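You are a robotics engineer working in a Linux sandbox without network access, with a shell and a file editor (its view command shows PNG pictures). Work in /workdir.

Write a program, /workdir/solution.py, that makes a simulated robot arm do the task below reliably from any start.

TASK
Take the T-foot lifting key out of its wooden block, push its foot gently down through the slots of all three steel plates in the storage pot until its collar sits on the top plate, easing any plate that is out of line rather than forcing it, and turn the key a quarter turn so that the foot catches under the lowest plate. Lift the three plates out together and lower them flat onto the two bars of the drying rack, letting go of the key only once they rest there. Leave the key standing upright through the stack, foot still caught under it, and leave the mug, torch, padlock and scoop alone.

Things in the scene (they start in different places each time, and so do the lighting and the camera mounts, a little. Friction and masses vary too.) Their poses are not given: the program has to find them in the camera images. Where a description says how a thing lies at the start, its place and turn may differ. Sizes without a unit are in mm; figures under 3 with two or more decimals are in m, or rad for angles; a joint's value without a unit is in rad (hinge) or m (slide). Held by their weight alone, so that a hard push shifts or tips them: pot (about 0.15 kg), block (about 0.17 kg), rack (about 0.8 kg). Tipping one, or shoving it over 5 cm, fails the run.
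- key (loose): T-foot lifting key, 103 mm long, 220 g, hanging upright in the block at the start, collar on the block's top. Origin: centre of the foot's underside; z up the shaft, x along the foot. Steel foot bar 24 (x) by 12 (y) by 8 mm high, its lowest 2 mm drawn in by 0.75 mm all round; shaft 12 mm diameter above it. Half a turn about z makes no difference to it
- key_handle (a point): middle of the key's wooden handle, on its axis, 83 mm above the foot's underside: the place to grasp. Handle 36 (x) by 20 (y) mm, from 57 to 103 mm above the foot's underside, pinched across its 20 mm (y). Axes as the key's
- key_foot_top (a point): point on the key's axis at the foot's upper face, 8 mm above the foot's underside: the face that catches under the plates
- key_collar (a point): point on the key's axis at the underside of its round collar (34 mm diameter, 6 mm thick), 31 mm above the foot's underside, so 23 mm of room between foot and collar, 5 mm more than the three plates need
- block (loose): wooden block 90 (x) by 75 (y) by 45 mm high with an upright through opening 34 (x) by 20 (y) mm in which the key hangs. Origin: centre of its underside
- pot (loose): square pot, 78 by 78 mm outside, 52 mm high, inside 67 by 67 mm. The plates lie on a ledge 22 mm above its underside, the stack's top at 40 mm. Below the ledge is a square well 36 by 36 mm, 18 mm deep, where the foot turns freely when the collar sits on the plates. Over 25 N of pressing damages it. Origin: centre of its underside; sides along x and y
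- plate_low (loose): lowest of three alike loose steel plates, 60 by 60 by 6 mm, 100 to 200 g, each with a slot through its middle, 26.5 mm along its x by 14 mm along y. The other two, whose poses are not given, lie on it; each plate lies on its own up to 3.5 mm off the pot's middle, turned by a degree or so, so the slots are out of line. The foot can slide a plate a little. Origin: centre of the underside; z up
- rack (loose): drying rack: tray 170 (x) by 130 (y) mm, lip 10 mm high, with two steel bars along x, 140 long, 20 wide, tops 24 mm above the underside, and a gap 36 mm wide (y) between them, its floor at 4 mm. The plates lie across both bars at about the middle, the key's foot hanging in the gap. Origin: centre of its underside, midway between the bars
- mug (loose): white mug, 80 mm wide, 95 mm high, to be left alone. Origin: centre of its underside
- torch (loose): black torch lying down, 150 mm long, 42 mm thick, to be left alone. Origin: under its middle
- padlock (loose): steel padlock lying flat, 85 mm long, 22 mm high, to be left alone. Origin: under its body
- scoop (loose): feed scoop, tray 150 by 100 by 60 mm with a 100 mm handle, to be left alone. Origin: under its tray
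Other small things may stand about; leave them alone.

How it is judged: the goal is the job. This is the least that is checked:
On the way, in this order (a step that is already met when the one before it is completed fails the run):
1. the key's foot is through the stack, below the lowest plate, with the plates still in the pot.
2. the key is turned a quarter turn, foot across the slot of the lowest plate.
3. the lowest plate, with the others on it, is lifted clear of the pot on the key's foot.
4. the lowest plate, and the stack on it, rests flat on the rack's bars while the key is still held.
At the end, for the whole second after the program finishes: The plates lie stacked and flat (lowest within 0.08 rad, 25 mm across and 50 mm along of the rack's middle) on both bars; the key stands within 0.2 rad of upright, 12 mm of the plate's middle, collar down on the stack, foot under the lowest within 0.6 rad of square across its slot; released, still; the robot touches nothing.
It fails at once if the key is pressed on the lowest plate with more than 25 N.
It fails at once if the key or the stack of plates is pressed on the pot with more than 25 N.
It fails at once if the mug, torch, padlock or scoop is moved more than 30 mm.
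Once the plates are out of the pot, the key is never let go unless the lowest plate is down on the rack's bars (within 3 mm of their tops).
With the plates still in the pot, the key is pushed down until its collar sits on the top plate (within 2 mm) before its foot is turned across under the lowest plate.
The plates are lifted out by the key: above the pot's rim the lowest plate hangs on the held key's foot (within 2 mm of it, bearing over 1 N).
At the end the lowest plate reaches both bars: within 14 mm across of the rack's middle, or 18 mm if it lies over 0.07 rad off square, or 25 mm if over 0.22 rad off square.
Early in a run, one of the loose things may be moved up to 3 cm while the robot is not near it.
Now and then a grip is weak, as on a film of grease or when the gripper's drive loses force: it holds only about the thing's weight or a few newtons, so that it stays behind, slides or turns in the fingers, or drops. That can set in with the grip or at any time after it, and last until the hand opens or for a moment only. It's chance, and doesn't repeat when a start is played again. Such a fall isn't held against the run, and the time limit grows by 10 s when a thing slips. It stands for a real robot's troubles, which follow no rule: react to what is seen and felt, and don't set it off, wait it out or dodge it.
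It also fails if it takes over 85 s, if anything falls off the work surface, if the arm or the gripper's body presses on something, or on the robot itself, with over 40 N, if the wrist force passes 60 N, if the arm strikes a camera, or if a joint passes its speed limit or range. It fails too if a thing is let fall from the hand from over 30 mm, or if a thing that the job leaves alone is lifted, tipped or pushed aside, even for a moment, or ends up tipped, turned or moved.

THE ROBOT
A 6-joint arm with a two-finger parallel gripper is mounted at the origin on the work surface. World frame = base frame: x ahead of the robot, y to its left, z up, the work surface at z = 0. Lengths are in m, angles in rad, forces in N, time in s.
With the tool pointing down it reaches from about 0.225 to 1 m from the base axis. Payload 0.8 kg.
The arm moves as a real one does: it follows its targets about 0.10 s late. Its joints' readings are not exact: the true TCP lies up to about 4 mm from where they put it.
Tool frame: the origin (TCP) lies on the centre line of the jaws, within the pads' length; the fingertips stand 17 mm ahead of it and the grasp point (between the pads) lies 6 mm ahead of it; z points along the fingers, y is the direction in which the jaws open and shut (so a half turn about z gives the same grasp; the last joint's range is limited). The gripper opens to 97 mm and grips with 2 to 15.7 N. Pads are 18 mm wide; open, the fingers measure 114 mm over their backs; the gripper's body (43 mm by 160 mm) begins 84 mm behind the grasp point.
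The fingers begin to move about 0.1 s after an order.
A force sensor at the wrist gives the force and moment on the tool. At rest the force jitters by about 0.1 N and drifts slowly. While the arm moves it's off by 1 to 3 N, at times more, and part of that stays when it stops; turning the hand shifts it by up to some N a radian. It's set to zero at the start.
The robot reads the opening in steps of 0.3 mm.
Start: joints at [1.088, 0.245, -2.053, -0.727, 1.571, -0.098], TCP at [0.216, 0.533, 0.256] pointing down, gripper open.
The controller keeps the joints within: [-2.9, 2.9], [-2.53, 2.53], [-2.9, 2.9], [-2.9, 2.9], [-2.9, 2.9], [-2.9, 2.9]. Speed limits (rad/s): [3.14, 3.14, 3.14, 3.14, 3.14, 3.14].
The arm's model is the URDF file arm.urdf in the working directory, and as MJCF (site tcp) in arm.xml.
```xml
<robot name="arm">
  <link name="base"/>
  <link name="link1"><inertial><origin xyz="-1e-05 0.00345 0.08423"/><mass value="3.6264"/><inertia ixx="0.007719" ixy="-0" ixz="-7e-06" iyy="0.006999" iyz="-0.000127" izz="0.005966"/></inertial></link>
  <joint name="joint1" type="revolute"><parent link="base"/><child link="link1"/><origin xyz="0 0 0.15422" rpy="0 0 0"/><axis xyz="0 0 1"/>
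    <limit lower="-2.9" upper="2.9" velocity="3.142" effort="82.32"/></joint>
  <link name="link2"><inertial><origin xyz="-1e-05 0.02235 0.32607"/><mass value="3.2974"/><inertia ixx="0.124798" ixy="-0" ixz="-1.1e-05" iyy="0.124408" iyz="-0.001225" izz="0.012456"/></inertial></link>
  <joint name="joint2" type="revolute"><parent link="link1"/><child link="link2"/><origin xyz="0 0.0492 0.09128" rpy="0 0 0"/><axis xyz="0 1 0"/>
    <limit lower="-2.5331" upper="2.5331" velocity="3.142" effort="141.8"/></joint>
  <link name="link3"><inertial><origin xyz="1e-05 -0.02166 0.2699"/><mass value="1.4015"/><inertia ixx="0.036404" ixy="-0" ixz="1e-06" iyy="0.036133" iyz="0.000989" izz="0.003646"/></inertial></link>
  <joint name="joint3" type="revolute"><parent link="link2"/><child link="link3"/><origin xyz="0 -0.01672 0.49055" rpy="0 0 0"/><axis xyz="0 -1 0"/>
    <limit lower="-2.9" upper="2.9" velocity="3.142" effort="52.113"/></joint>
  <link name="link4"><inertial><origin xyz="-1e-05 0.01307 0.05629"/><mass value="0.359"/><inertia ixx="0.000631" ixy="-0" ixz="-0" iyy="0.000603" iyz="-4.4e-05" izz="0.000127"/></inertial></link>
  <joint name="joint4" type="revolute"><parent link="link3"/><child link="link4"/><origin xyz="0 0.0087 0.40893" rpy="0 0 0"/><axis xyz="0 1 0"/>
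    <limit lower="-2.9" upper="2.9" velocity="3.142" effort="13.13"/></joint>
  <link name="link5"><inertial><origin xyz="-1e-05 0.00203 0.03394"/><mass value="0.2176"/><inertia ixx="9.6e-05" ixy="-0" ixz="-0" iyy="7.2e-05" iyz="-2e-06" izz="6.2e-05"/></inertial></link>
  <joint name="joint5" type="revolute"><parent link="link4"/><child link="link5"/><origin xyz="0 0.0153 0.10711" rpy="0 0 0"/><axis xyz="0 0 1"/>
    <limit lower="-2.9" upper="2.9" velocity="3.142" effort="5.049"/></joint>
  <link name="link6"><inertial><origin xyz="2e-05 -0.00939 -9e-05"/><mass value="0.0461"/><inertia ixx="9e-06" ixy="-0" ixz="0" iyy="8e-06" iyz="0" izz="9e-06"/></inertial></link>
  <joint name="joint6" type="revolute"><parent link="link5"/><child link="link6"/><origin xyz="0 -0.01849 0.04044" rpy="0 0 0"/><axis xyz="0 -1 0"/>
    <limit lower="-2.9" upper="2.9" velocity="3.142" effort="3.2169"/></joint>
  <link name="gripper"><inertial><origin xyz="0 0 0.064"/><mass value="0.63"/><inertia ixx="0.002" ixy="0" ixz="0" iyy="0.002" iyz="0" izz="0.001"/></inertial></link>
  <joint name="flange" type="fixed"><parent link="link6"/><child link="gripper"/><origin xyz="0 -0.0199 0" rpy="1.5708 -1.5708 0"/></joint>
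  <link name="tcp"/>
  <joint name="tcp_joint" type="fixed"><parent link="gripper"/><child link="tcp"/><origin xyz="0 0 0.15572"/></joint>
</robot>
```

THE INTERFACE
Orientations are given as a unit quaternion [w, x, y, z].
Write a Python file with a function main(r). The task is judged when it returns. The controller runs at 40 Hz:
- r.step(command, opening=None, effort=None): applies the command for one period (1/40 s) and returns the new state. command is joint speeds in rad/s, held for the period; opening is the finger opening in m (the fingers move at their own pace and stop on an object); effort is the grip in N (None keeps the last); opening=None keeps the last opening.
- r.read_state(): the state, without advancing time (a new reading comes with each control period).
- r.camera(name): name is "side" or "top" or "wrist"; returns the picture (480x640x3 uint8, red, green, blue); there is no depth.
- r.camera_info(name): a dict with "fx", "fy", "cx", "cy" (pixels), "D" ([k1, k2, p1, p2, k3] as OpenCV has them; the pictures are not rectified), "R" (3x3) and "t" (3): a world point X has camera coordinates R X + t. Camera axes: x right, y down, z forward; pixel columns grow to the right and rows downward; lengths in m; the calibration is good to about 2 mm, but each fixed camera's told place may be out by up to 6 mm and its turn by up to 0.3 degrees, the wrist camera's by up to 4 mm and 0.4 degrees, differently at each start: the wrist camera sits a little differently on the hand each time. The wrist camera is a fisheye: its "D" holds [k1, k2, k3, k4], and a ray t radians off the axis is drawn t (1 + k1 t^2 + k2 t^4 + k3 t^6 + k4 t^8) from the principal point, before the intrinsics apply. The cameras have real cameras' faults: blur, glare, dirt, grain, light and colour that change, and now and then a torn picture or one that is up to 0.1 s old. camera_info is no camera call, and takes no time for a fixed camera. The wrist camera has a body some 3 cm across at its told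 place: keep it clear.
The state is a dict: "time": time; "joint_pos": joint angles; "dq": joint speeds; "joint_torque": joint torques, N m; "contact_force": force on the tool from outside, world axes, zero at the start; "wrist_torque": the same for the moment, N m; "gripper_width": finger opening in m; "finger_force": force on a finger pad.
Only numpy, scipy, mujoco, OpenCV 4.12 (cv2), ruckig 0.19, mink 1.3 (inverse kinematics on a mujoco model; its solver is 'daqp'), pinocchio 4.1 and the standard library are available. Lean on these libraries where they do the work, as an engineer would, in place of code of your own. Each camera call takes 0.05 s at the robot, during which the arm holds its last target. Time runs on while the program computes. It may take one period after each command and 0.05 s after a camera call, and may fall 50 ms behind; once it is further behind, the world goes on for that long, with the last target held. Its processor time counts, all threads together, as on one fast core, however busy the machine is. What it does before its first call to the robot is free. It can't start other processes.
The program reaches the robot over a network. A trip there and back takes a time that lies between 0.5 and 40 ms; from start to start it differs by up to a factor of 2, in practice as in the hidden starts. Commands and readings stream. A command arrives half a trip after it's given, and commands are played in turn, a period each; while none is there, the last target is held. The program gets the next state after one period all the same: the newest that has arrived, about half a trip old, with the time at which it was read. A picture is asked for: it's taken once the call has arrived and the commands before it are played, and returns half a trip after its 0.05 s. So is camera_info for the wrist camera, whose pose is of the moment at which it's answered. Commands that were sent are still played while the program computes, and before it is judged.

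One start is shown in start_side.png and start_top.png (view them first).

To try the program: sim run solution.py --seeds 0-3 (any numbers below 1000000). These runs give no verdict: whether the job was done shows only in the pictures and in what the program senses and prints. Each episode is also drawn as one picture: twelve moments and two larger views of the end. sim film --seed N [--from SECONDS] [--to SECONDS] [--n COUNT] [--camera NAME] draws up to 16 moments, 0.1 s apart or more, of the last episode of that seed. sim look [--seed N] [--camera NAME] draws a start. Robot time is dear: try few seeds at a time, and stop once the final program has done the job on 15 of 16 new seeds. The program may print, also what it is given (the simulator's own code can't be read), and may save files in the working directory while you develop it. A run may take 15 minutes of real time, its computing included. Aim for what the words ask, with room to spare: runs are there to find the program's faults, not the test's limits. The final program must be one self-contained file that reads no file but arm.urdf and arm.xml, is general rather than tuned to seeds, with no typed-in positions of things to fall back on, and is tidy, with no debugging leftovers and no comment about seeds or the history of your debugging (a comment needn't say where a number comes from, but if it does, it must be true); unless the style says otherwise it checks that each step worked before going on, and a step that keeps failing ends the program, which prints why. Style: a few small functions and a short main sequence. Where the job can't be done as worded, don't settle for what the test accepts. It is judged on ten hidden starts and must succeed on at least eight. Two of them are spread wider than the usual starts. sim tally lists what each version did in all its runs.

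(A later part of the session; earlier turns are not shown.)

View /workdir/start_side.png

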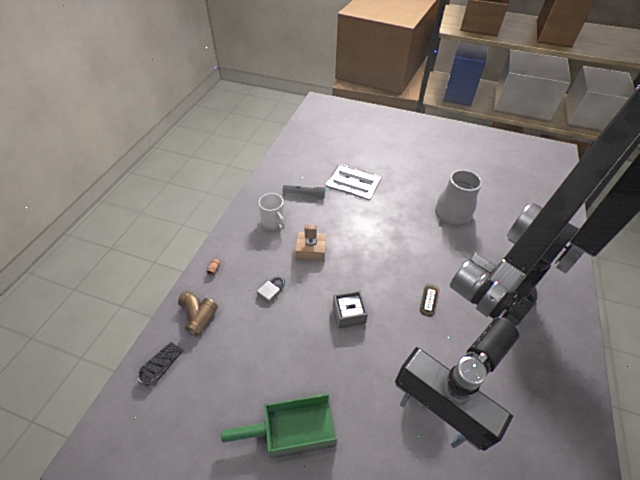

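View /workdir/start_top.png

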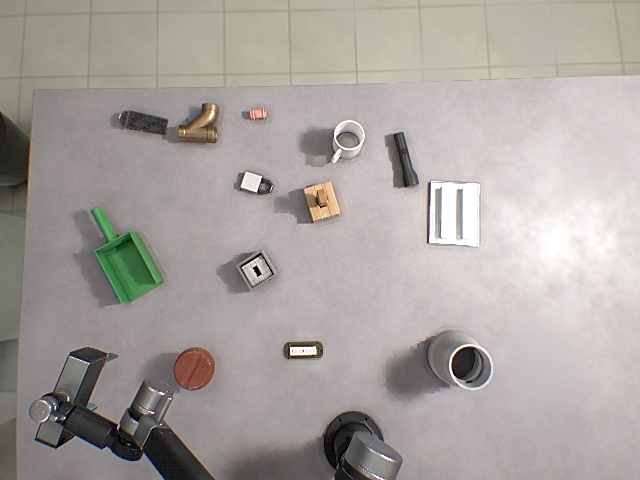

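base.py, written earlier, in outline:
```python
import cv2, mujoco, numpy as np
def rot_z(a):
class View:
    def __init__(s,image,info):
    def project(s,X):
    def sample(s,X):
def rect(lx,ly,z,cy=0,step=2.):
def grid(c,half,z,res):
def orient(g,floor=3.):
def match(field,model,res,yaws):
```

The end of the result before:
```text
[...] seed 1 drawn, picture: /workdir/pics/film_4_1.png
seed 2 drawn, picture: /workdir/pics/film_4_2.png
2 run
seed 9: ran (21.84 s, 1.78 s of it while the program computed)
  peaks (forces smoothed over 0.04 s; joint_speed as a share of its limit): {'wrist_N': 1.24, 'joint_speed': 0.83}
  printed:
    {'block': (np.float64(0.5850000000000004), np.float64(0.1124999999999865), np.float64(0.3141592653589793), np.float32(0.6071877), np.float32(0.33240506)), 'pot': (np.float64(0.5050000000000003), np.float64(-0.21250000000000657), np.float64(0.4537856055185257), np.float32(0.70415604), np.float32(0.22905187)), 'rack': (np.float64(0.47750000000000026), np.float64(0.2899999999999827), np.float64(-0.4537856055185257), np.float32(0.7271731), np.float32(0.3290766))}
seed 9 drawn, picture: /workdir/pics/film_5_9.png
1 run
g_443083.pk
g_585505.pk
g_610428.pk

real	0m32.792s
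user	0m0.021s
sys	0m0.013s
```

```bash
cd /workdir; mv data/g_443083.pk data/g1.pk; mv data/g_610428.pk data/g2.pk; mv data/g_585505.pk data/g9.pk; cat > t2.py <<'E'
from base import *
import pickle
rows=[];r2=[]
for s in(1,2,9):
    D=pickle.load(open(f'data/g{s}.pk','rb')); S=D['shots']
    rows.append(np.hstack([S[i]['ims'][0] for i in(0,5,9)]))
    c=[]
    for i in(1,3,5,6,9):
        v=View(np.mean(S[i]['ims'],0),S[i]['info']); p=D['o']['pot' if i<7 else 'block']
        G=grid((0,0),(.05,.05),.04 if i<7 else .1,.00025)@rot_z(p[2]).T+[p[0],p[1],0]
        c.append(v.sample(G)[:400,:400])
    r2.append(np.hstack(c))
cv2.imwrite('m.png',np.vstack(rows)[...,::-1]);cv2.imwrite('m2.png',np.vstack(r2)[...,::-1]*1.3)
E
python3 t2.py
```

View /workdir/m.png

View /workdir/m2.png

```text
[ WARN:0@0.655] global loadsave.cpp:1063 imwrite_ Unsupported depth image for selected encoder is fallbacked to CV_8U.
```

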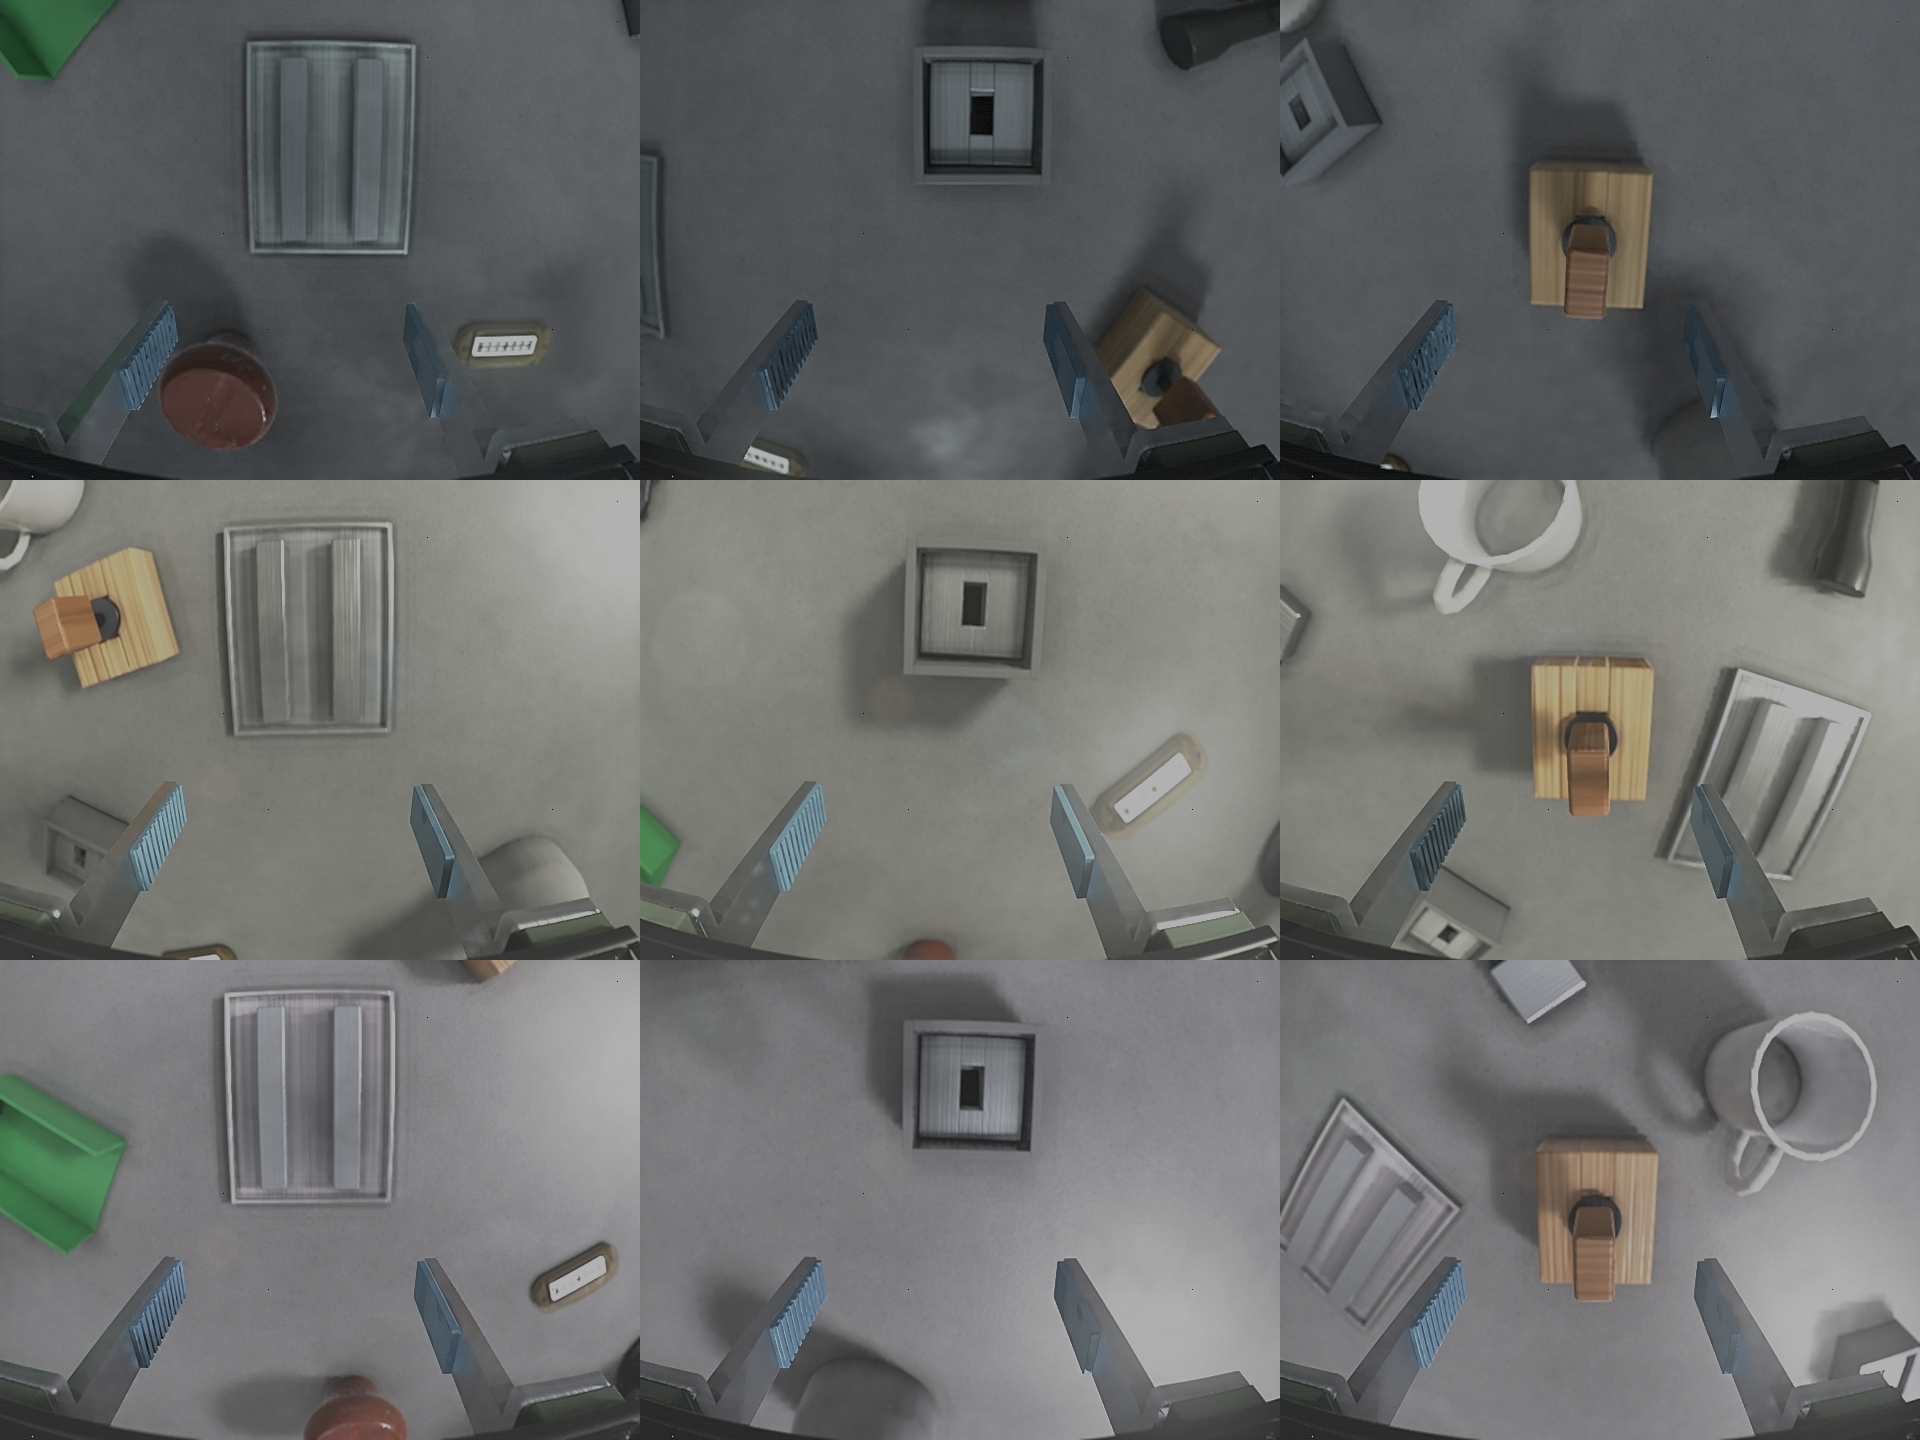

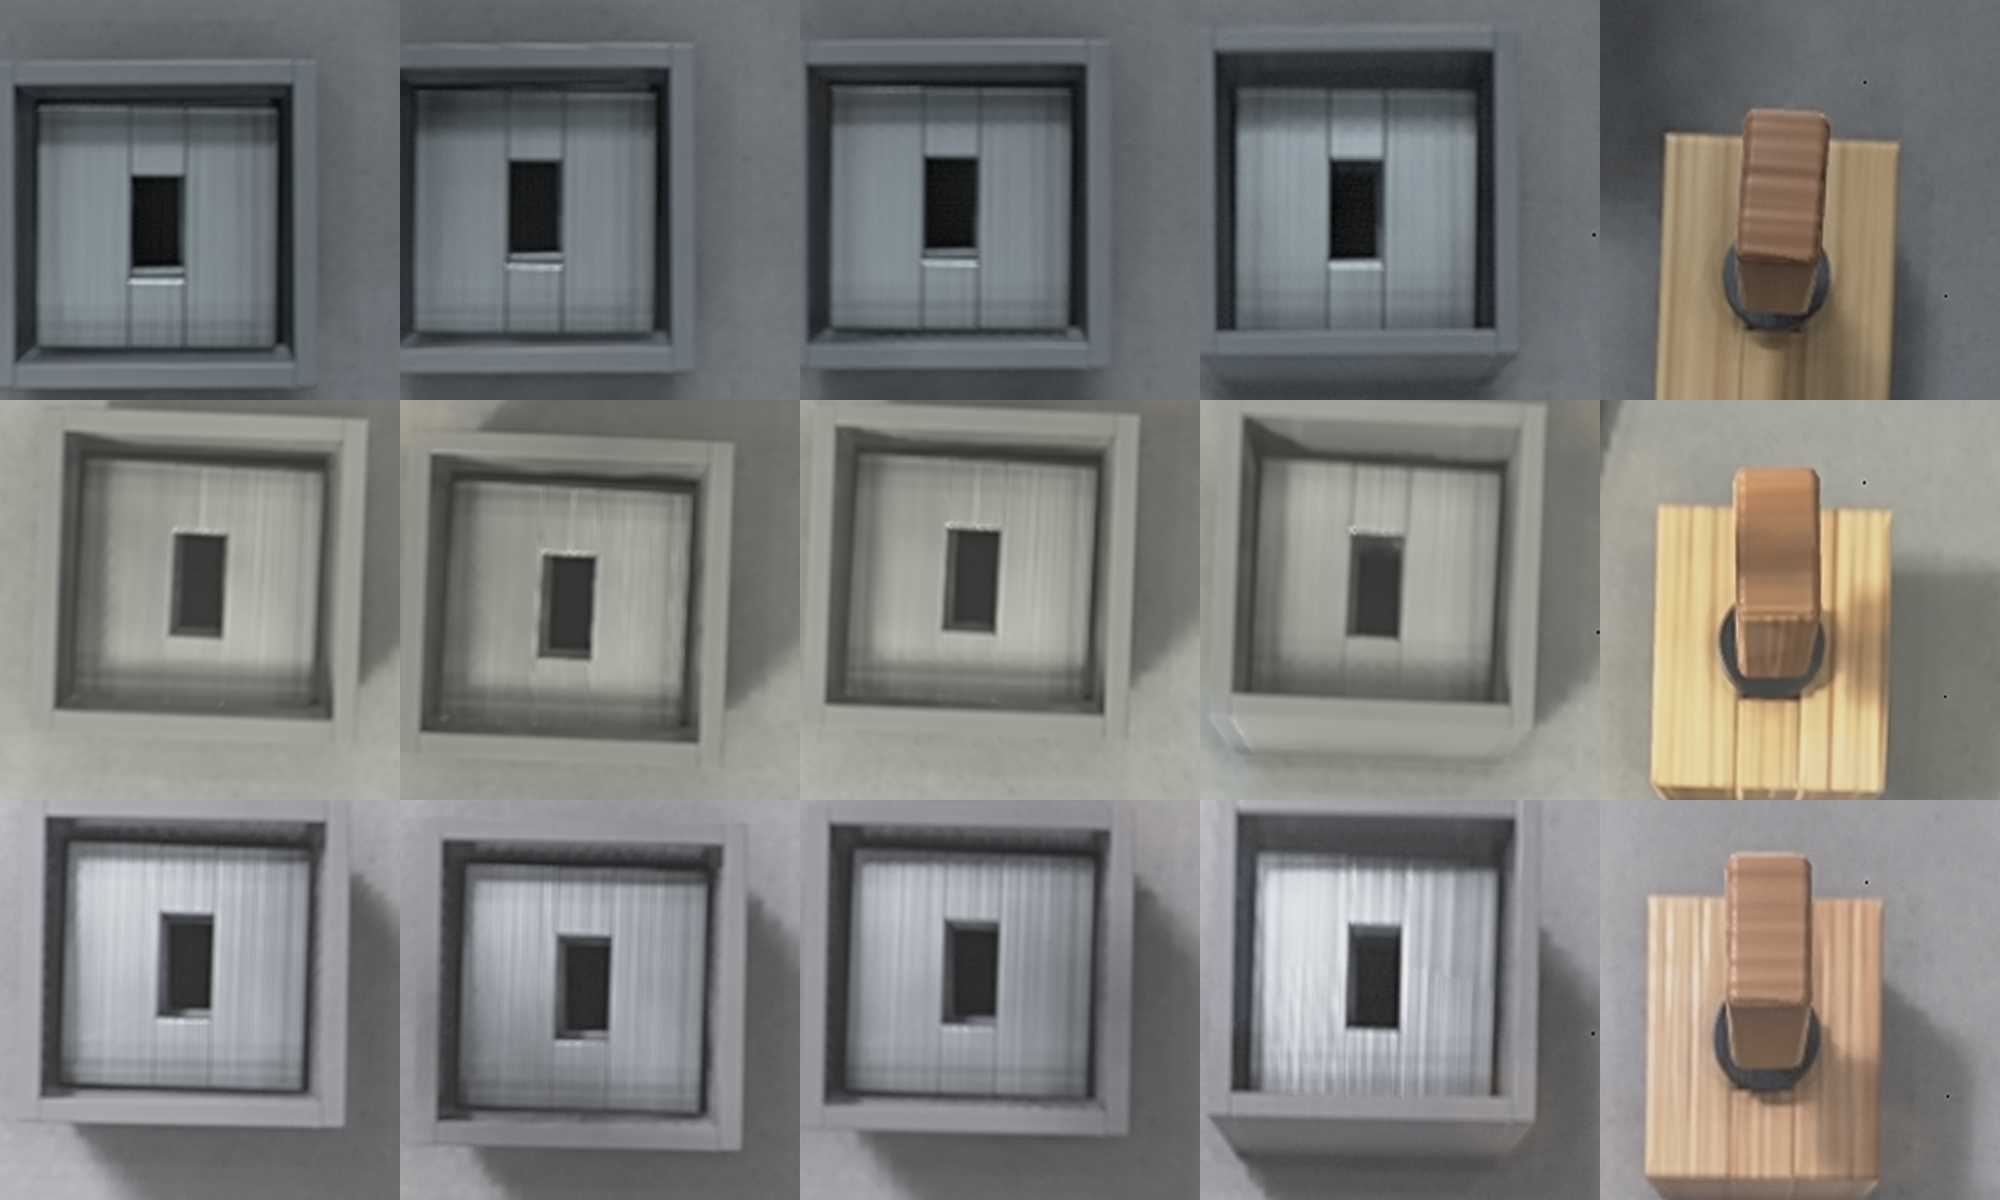

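```bash
cd /workdir; cat > vis.py <<'E'
import cv2
import mink
import mujoco
import numpy as np
import ruckig
from scipy.ndimage import gaussian_filter1d
from scipy.optimize import least_squares
from scipy.spatial.transform import Rotation

cv2.setNumThreads(1)

DT = 0.025
MM = 0.001
QUARTER = np.pi / 2


def turn(yaw, pitch=0.0, roll=0.0):
    return Rotation.from_euler("ZYX", [yaw, pitch, roll]).as_matrix()


def place(points, pose):
    """Points of a body in the world; a pose is x, y, z, yaw and perhaps pitch and roll."""
    return np.asarray(points) @ turn(*pose[3:]).T + pose[:3]


def outline(corners, z, pieces=1):
    """Edge pieces (n, 2, 3) in m along an anticlockwise chain of corners given in mm."""
    chain = np.c_[corners, np.full(len(corners), z)] * MM
    cuts = np.linspace(chain[:-1], chain[1:], pieces + 1, axis=1)
    return np.stack([cuts[:, :-1], cuts[:, 1:]], 2).reshape(-1, 2, 3)


def rectangle(length, width, z, pieces, y=0):
    signs = np.array([[1, -1], [1, 1], [-1, 1], [-1, -1], [1, -1]])
    return outline(signs * [length / 2, width / 2] + [0, y], z, pieces)


def arc(radius, z, middle, spread, pieces):
    angles = middle + np.linspace(-spread, spread, pieces + 1)
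    return outline(radius * np.c_[np.cos(angles), np.sin(angles)], z)


def normals(edges):
    """Outward level normals of edge pieces."""
    out = np.cross(edges[:, 1] - edges[:, 0], [0, 0, 1])
    return out / np.linalg.norm(out, axis=1, keepdims=True)


BLOCK = rectangle(90, 75, 45, 5)
HANDLE = rectangle(36, 20, 103, 3)
SLOT = rectangle(26.5, 14, 40, 3)
PLATE = np.vstack([rectangle(60, 60, 40, 4), SLOT])
RIM = rectangle(67, 67, 52, 4)
POT = np.vstack([rectangle(78, 78, 52, 4), RIM, PLATE])
RACK = np.vstack([rectangle(170, 130, 10, 4), rectangle(140, 20, 24, 3, 28), rectangle(140, 20, 24, 3, -28)])


class View:
    """A picture with the geometry of the camera that took it."""

    def __init__(self, image, info):
        self.image = np.float32(image)
        self.K = np.array([[info["fx"], 0, info["cx"]], [0, info["fy"], info["cy"]], [0, 0, 1]])
        self.D = np.array(info["D"], float)
        self.R = np.array(info["R"], float)
        self.centre = -self.R.T @ info["t"]

    def project(self, points):
        local = (np.reshape(points, (-1, 1, 3)) - self.centre) @ self.R.T
        if len(self.D) == 4:
            pixels = cv2.fisheye.distortPoints(local[..., :2] / local[..., 2:], self.K, self.D)
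        else:
            pixels = cv2.projectPoints(local, np.zeros(3), np.zeros(3), self.K, self.D)[0]
        return pixels.reshape(*np.shape(points)[:-1], 2)

    def sample(self, points):
        """Colours at a two-dimensional array of world points."""
        pixels = np.float32(self.project(points))
        return cv2.remap(self.image, pixels, None, cv2.INTER_CUBIC, borderMode=cv2.BORDER_REPLICATE)

    def onto(self, points, z):
        """Where the lines of sight through points meet the height z."""
        rays = points - self.centre
        return self.centre + rays * ((z - self.centre[2]) / rays[..., 2])[..., None]


GREY = np.float32([1, 1, 1]) / 3
WOOD = np.float32([1, 0, -1])


def edge_directions(picture):
    """Doubled edge angle at each pixel, as a vector that is near unit length on any clear edge."""
    gx, gy = np.gradient(cv2.GaussianBlur(picture, (0, 0), 0.8))
    power = gx * gx + gy * gy
    return np.dstack([gx * gx - gy * gy, 2 * gx * gy]) / (power + 9 * np.median(power) + 4)[..., None]


def scan(view, model, channel, near, reach, yaws, cell):
    """Best match of a model's edges within reach of a place: pose and a score up to 1."""
    height = near[2] + model[..., 2].mean()
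    half = int(np.linalg.norm(model[..., :2], axis=2).max() / cell * 1.1) + 4
    xs, ys = (c + cell * np.arange(-n, n + 1) for c, n in zip(near, np.int32(np.ones(2) * reach / cell) + half))
    grid = np.stack(np.broadcast_arrays(xs[:, None], ys, height), -1)
    field = np.float32(edge_directions(view.sample(grid) @ channel))
    counts = np.int32(np.linalg.norm(model[:, 1] - model[:, 0], axis=1) / cell) + 2
    points = np.vstack([np.linspace(*edge, n) for edge, n in zip(model, counts)])
    angles = np.repeat(np.arctan2(*normals(model).T[1::-1]), counts)
    best = (None, -1)
    for yaw in yaws:
        flat = view.onto(place(points, np.r_[near[:3], yaw]), height)[:, :2] - near[:2]
        template = np.zeros((2 * half + 1, 2 * half + 1, 2), np.float32)
        doubled = 2 * (angles + yaw)
        np.add.at(template, tuple(np.int32(np.round(flat / cell)).T + half), np.c_[np.cos(doubled), np.sin(doubled)])
        _, score, _, (j, i) = cv2.minMaxLoc(cv2.matchTemplate(field, template / len(points), cv2.TM_CCORR))
        if score > best[1]:
            best = (np.array([xs[i + half], ys[j + half], near[2], yaw]), score)
    return best


def seek_edges(view, edges, reach):
    """For each edge piece, the point of the clearest step in colour across it, and a weight."""
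    offsets = np.linspace(-1.5 * reach, 1.5 * reach, 61)
    along = np.linspace(edges[:, 0], edges[:, 1], 12, axis=1)[:, 1:-1]
    across = normals(edges)
    points = along[:, :, None] + offsets[:, None] * across[:, None, None]
    profiles = view.sample(points.reshape(-1, len(offsets), 3)).reshape(points.shape).mean(1)
    spacing = (offsets[1] - offsets[0]) / MM
    slope = np.linalg.norm(gaussian_filter1d(profiles, 0.3 / spacing, axis=1, order=1), axis=2) / spacing
    slope *= np.exp(-0.5 * (offsets / reach) ** 2)
    strength = slope.max(1)
    return edges.mean(1) + offsets[slope.argmax(1), None] * across, strength / (strength + 15)


def fit(sightings, pose, free, reaches=(3 * MM, 1.5 * MM, MM)):
    """Refine the free entries of a pose on (view, model) pairs: pose and share of edges that agree."""
    pose = np.array(pose, float)

    def gaps(values, weighted=True):
        pose[free] = values
        out = []
        for (view, model), (points, weights) in zip(sightings, found):
            edges = place(model, pose)
            middles = edges.mean(1)
            gap = ((view.onto(points, middles[:, 2]) - middles) * normals(edges)).sum(1) / MM
            out.append(gap * weights if weighted else np.where(weights > 0.2, gap, np.inf))
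        return np.concatenate(out)

    for reach in reaches:
        found = [seek_edges(view, place(model, pose), reach) for view, model in sightings]
        pose[free] = least_squares(gaps, pose[free], loss="cauchy", f_scale=0.2 * reach / MM, x_scale="jac", max_nfev=12).x
    return pose, np.mean(np.abs(gaps(pose[free], False)) < 0.7)
E
cat > t3.py <<'E'
from vis import *
import pickle,time
np.set_printoptions(precision=2,suppress=True,linewidth=170)
U=np.array([1e3,1e3,1e3,57.3])
for s in(1,2,9):
    D=pickle.load(open(f'data/g{s}.pk','rb')); S=D['shots']; print(s)
    for x in S:
        v=View(np.mean(x['ims'],0),x['info']); k=x['tag'].split('_')[0]; p=D['o'][k]; n=np.r_[p[:2],0]; yaws=p[2]+np.radians(np.arange(-20,21,2.5)); t=time.time()
        if k=='rack':
            q,sc=scan(v,RACK,GREY,n,.045,yaws,.0015); a,g=fit([(v,RACK)],q,[0,1,3]); print(k,q*U,round(sc,2),a*U,g)
        if k=='pot':
            q,sc=scan(v,PLATE,GREY,n,.045,yaws,.001); a,g=fit([(v,PLATE)],q,[0,1,2,3]); b,h=fit([(v,RIM)],q,[0,1,2,3]); c,_=fit([(v,PLATE)],q,[0,1,3]); e,_=fit([(v,SLOT)],q,[0,1,3]); f,_=fit([(v,RIM)],q,[0,1,3])
            print(x['tag'],round(sc,2),c*U,'z',(a*U)[2].round(1),g.round(2),'slot',(e-c)*U,'rim',(f-c)*U,(b*U)[2].round(1),h.round(2),round(time.time()-t,2))
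        if k=='block':
            q,sc=scan(v,BLOCK,WOOD,n,.045,yaws,.0012); a,g=fit([(v,BLOCK)],q,[0,1,2,3]); c,_=fit([(v,BLOCK)],q,[0,1,3]); d=v.centre-c[:3]
            k0=c-[0,0,.0,0]+[0,0,.014,0]
            e,h=fit([(v,arc(17,31,np.arctan2(d[1],d[0])-c[3],1.4,10))],k0,[0,1]); f,h2=fit([(v,HANDLE)],e,[0,1,3])
            print(x['tag'],round(sc,2),c*U,'z',(a*U)[2].round(1),g.round(2),'collar',(e-k0)*U,h,'handle',(f-k0)*U,h2.round(2))
E
python3 t3.py
```

```text
1
rack [395.5 302.5   0.    2. ] 0.84 [396.2  303.07   0.     1.73] 0.875
pot_cam 0.89 [591.47 -11.32   0.    13.37] z -0.9 1.0 slot [-0.12  0.09  0.   -0.02] rim [-0.78 -0.65  0.    1.01] -2.5 1.0 0.12
pot_tcp 0.82 [591.73 -11.57   0.    13.55] z 0.9 1.0 slot [-0.18 -0.    0.   -0.43] rim [-0.89 -0.55  0.    0.58] -1.9 1.0 0.12
pot_cam 0.85 [589.15 -17.63   0.    13.23] z -0.4 1.0 slot [0.02 0.07 0.   0.15] rim [-1.1  -0.7   0.    1.11] -2.2 1.0 0.11
pot_tcp 0.78 [588.43 -17.19   0.    14.02] z -0.4 1.0 slot [ 0.62  0.23  0.   -1.13] rim [-1.06 -0.28  0.    0.43] -2.1 0.94 0.12
pot_cam 0.88 [587.16 -14.08   0.    13.44] z -0.5 1.0 slot [-0.04  0.04  0.   -0.24] rim [-0.77 -0.54  0.    0.76] -2.1 1.0 0.12
pot_tcp 0.84 [587.3  -12.63   0.    13.92] z -0.3 1.0 slot [-0.54  0.06  0.    0.46] rim [-0.55 -0.46  0.    0.38] -2.1 1.0 0.13
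block 0.78 [ 448.02 -195.51    0.    -16.51] z -2.5 0.9 collar [ 0.44 -0.5   0.    0.  ] 0.9 handle [-0.39 -1.94  0.   -1.66] 0.75
block 0.74 [ 442.81 -199.68    0.    -16.28] z -2.0 0.9 collar [ 0.23 -0.84  0.    0.  ] 1.0 handle [ 0.05 -1.89  0.   -2.02] 0.83
block 0.82 [ 443.32 -194.63    0.    -16.23] z -2.9 1.0 collar [ 0.52 -0.74  0.    0.  ] 0.8 handle [-0.26 -0.51  0.   -2.19] 0.75
block_cam 0.93 [ 443.62 -195.12    0.    -16.25] z -2.5 1.0 collar [ 0.65 -0.34  0.    0.  ] 0.9 handle [ 0.93 -0.89  0.   -1.29] 0.92
2
rack [ 528.5 -152.5    0.   -22. ] 0.73 [ 527.6  -152.85    0.    -21.26] 0.925
pot_cam 0.72 [424.38 144.63   0.   -45.21] z -2.0 0.96 slot [-0.01 -0.29  0.    0.41] rim [-1.44  1.59  0.    1.08] -3.2 1.0 0.13
pot_tcp 0.79 [424.14 142.39   0.   -45.44] z 0.1 0.96 slot [0.31 0.36 0.   0.83] rim [-1.24  1.77  0.    0.98] -2.5 1.0 0.13
pot_cam 0.74 [423.13 135.15   0.   -45.4 ] z -1.1 1.0 slot [-0.05 -0.4   0.    0.1 ] rim [-1.64  1.56  0.    1.07] -2.9 1.0 0.13
pot_tcp 0.78 [423.5  136.7    0.   -45.13] z 3.8 0.89 slot [-0.01 -0.71  0.   -0.77] rim [-1.89  1.55  0.    0.81] -3.2 1.0 0.14
pot_cam 0.8 [418.92 140.52   0.   -45.36] z -0.9 1.0 slot [ 0.26 -0.49  0.    0.33] rim [-1.64  1.55  0.    1.01] -2.7 1.0 0.14
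pot_tcp 0.81 [420.32 140.49   0.   -45.26] z -3.3 0.89 slot [ 0.58 -0.57  0.    0.05] rim [-1.19  1.53  0.    0.95] -4.0 1.0 0.12
block 0.74 [604.16  -7.3    0.    -7.24] z -2.2 0.9 collar [-0.42 -0.52  0.    0.  ] 0.8 handle [ 0.56  0.03  0.   -3.08] 0.58
block 0.7 [607.21 -15.08   0.    -7.37] z -1.5 0.9 collar [ 0.57 -0.59  0.    0.  ] 1.0 handle [ 0.18 -2.07  0.    0.66] 0.75
block 0.8 [602.21 -12.71   0.    -7.52] z 0.2 0.95 collar [-0.25 -0.28  0.    0.  ] 0.7 handle [ 0.87 -0.47  0.    2.49] 0.92
block_cam 0.93 [601.32 -13.27   0.    -7.44] z -0.8 1.0 collar [ 2.95 -0.43  0.    0.  ] 0.7 handle [ 0.83 -0.01  0.    2.77] 0.83
9
rack [491.  291.5   0.  -26. ] 0.86 [490.98 291.51   0.   -25.76] 0.875
pot_cam 0.86 [ 498.93 -219.72    0.     24.1 ] z 0.7 1.0 slot [ 0.04 -0.02  0.   -0.11] rim [-1.   -0.75  0.    0.91] -6.9 0.94 0.11
pot_tcp 0.79 [ 499.32 -219.83    0.     23.64] z 1.0 0.89 slot [-0.17  0.73  0.    0.04] rim [-1.05 -0.38  0.    1.16] -7.7 0.75 0.13
pot_cam 0.85 [ 504.09 -217.92    0.     24.07] z 0.7 1.0 slot [ 0.08 -0.01  0.    0.15] rim [-0.93 -0.94  0.    1.02] -7.3 0.94 0.11
pot_tcp 0.8 [ 503.57 -217.65    0.     24.46] z -1.9 0.96 slot [-0.05 -0.08  0.   -0.3 ] rim [-1.2  -0.64  0.    0.29] -1.7 1.0 0.12
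pot_cam 0.86 [ 502.15 -222.32    0.     24.11] z -0.1 1.0 slot [-0.    0.04  0.   -0.2 ] rim [-0.92 -0.89  0.    0.77] -2.3 0.94 0.11
pot_tcp 0.73 [ 505.61 -219.7     0.     24.47] z 2.0 0.82 slot [-2.98 -1.37  0.   -0.26] rim [1.   0.32 0.   0.59] -15.9 0.81 0.14
block 0.63 [573.73 105.32   0.    17.45] z -0.8 0.75 collar [ 1.52 -1.19  0.    0.  ] 0.9 handle [ 2.29 -1.45  0.    1.54] 0.75
block 0.69 [579.61 103.49   0.    17.45] z -1.4 0.9 collar [0.74 0.46 0.   0.  ] 1.0 handle [ 1.48 -0.91  0.   -0.01] 0.67
block 0.8 [577.13 100.86   0.    17.47] z -3.0 1.0 collar [1.18 0.82 0.   0.  ] 1.0 handle [1.68 1.05 0.   1.52] 1.0
block_cam 0.93 [577.68 100.27   0.    17.31] z -0.9 0.95 collar [2.67 1.32 0.   0.  ] 0.7 handle [0.49 1.11 0.   1.21] 1.0
```

```bash
cd /workdir; python3 -c "import matplotlib" ; cat > plot.py <<'E'
import cv2,numpy as np,pickle,sys
def plot(t,rows,fn='m.png',W=1700,H=170):
    out=[]
    for name,Y in rows:
        Y=np.array(Y,float).reshape(len(t),-1); im=np.full((H,W,3),255,np.uint8); lo,hi=Y.min(),Y.max()+1e-9
        X=70+(t-t[0])/(t[-1]-t[0])*(W-80); f=lambda y:H-12-(y-lo)/(hi-lo)*(H-24)
        for v in np.linspace(lo,hi,5): cv2.line(im,(70,int(f(v))),(W,int(f(v))),(225,)*3); cv2.putText(im,'%.4g'%v,(0,int(f(v))+4),0,.4,(0,0,0))
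        for v in range(int(t[0])+1,int(t[-1])+1): x=int(np.interp(v,t,X)); cv2.line(im,(x,0),(x,H),(225,)*3); cv2.putText(im,str(v),(x,H-1),0,.35,(0,0,0))
        for k in range(Y.shape[1]): cv2.polylines(im,[np.int32(np.c_[X,f(Y[:,k])])],False,[(0,0,220),(0,160,0),(220,0,0),(0,0,0)][k%4],1,cv2.LINE_AA)
        cv2.putText(im,name,(80,14),0,.5,(0,0,0)); out.append(im)
    cv2.imwrite(fn,np.vstack(out))
if __name__=='__main__':
    L=pickle.load(open(sys.argv[1],'rb'))['log']; a,b=map(float,sys.argv[2:4]); L=[l for l in L if a<=l['time']<=b]
    g=lambda k:np.array([l[k] for l in L]); T=g('T'); tg=g('target'); R=T[:,:3,:3]*[1,-1,-1]; loc=lambda v:np.einsum('nij,ni->nj',R,v)
    plot(g('time'),[('xy (hand axes)',(tg[:,:3]-tg[0,:3])@R[0][:,:2]*1e3),('z tgt, real',np.c_[tg[:,2],T[:,2,3]]*1e3),('yaw',tg[:,3]),('Fxy',loc(g('contact_force'))[:,:2]),('Fz',g('contact_force')[:,2]),('M',loc(g('wrist_torque'))),('width',np.minimum(g('gripper_width')*1e3,25)),('ff',g('finger_force'))])
E
python3 plot.py data/g1.pk 0 30
```

View /workdir/m.png

```text
Traceback (most recent call last):
  File "<string>", line 1, in <module>
    import matplotlib
ModuleNotFoundError: No module named 'matplotlib'
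```

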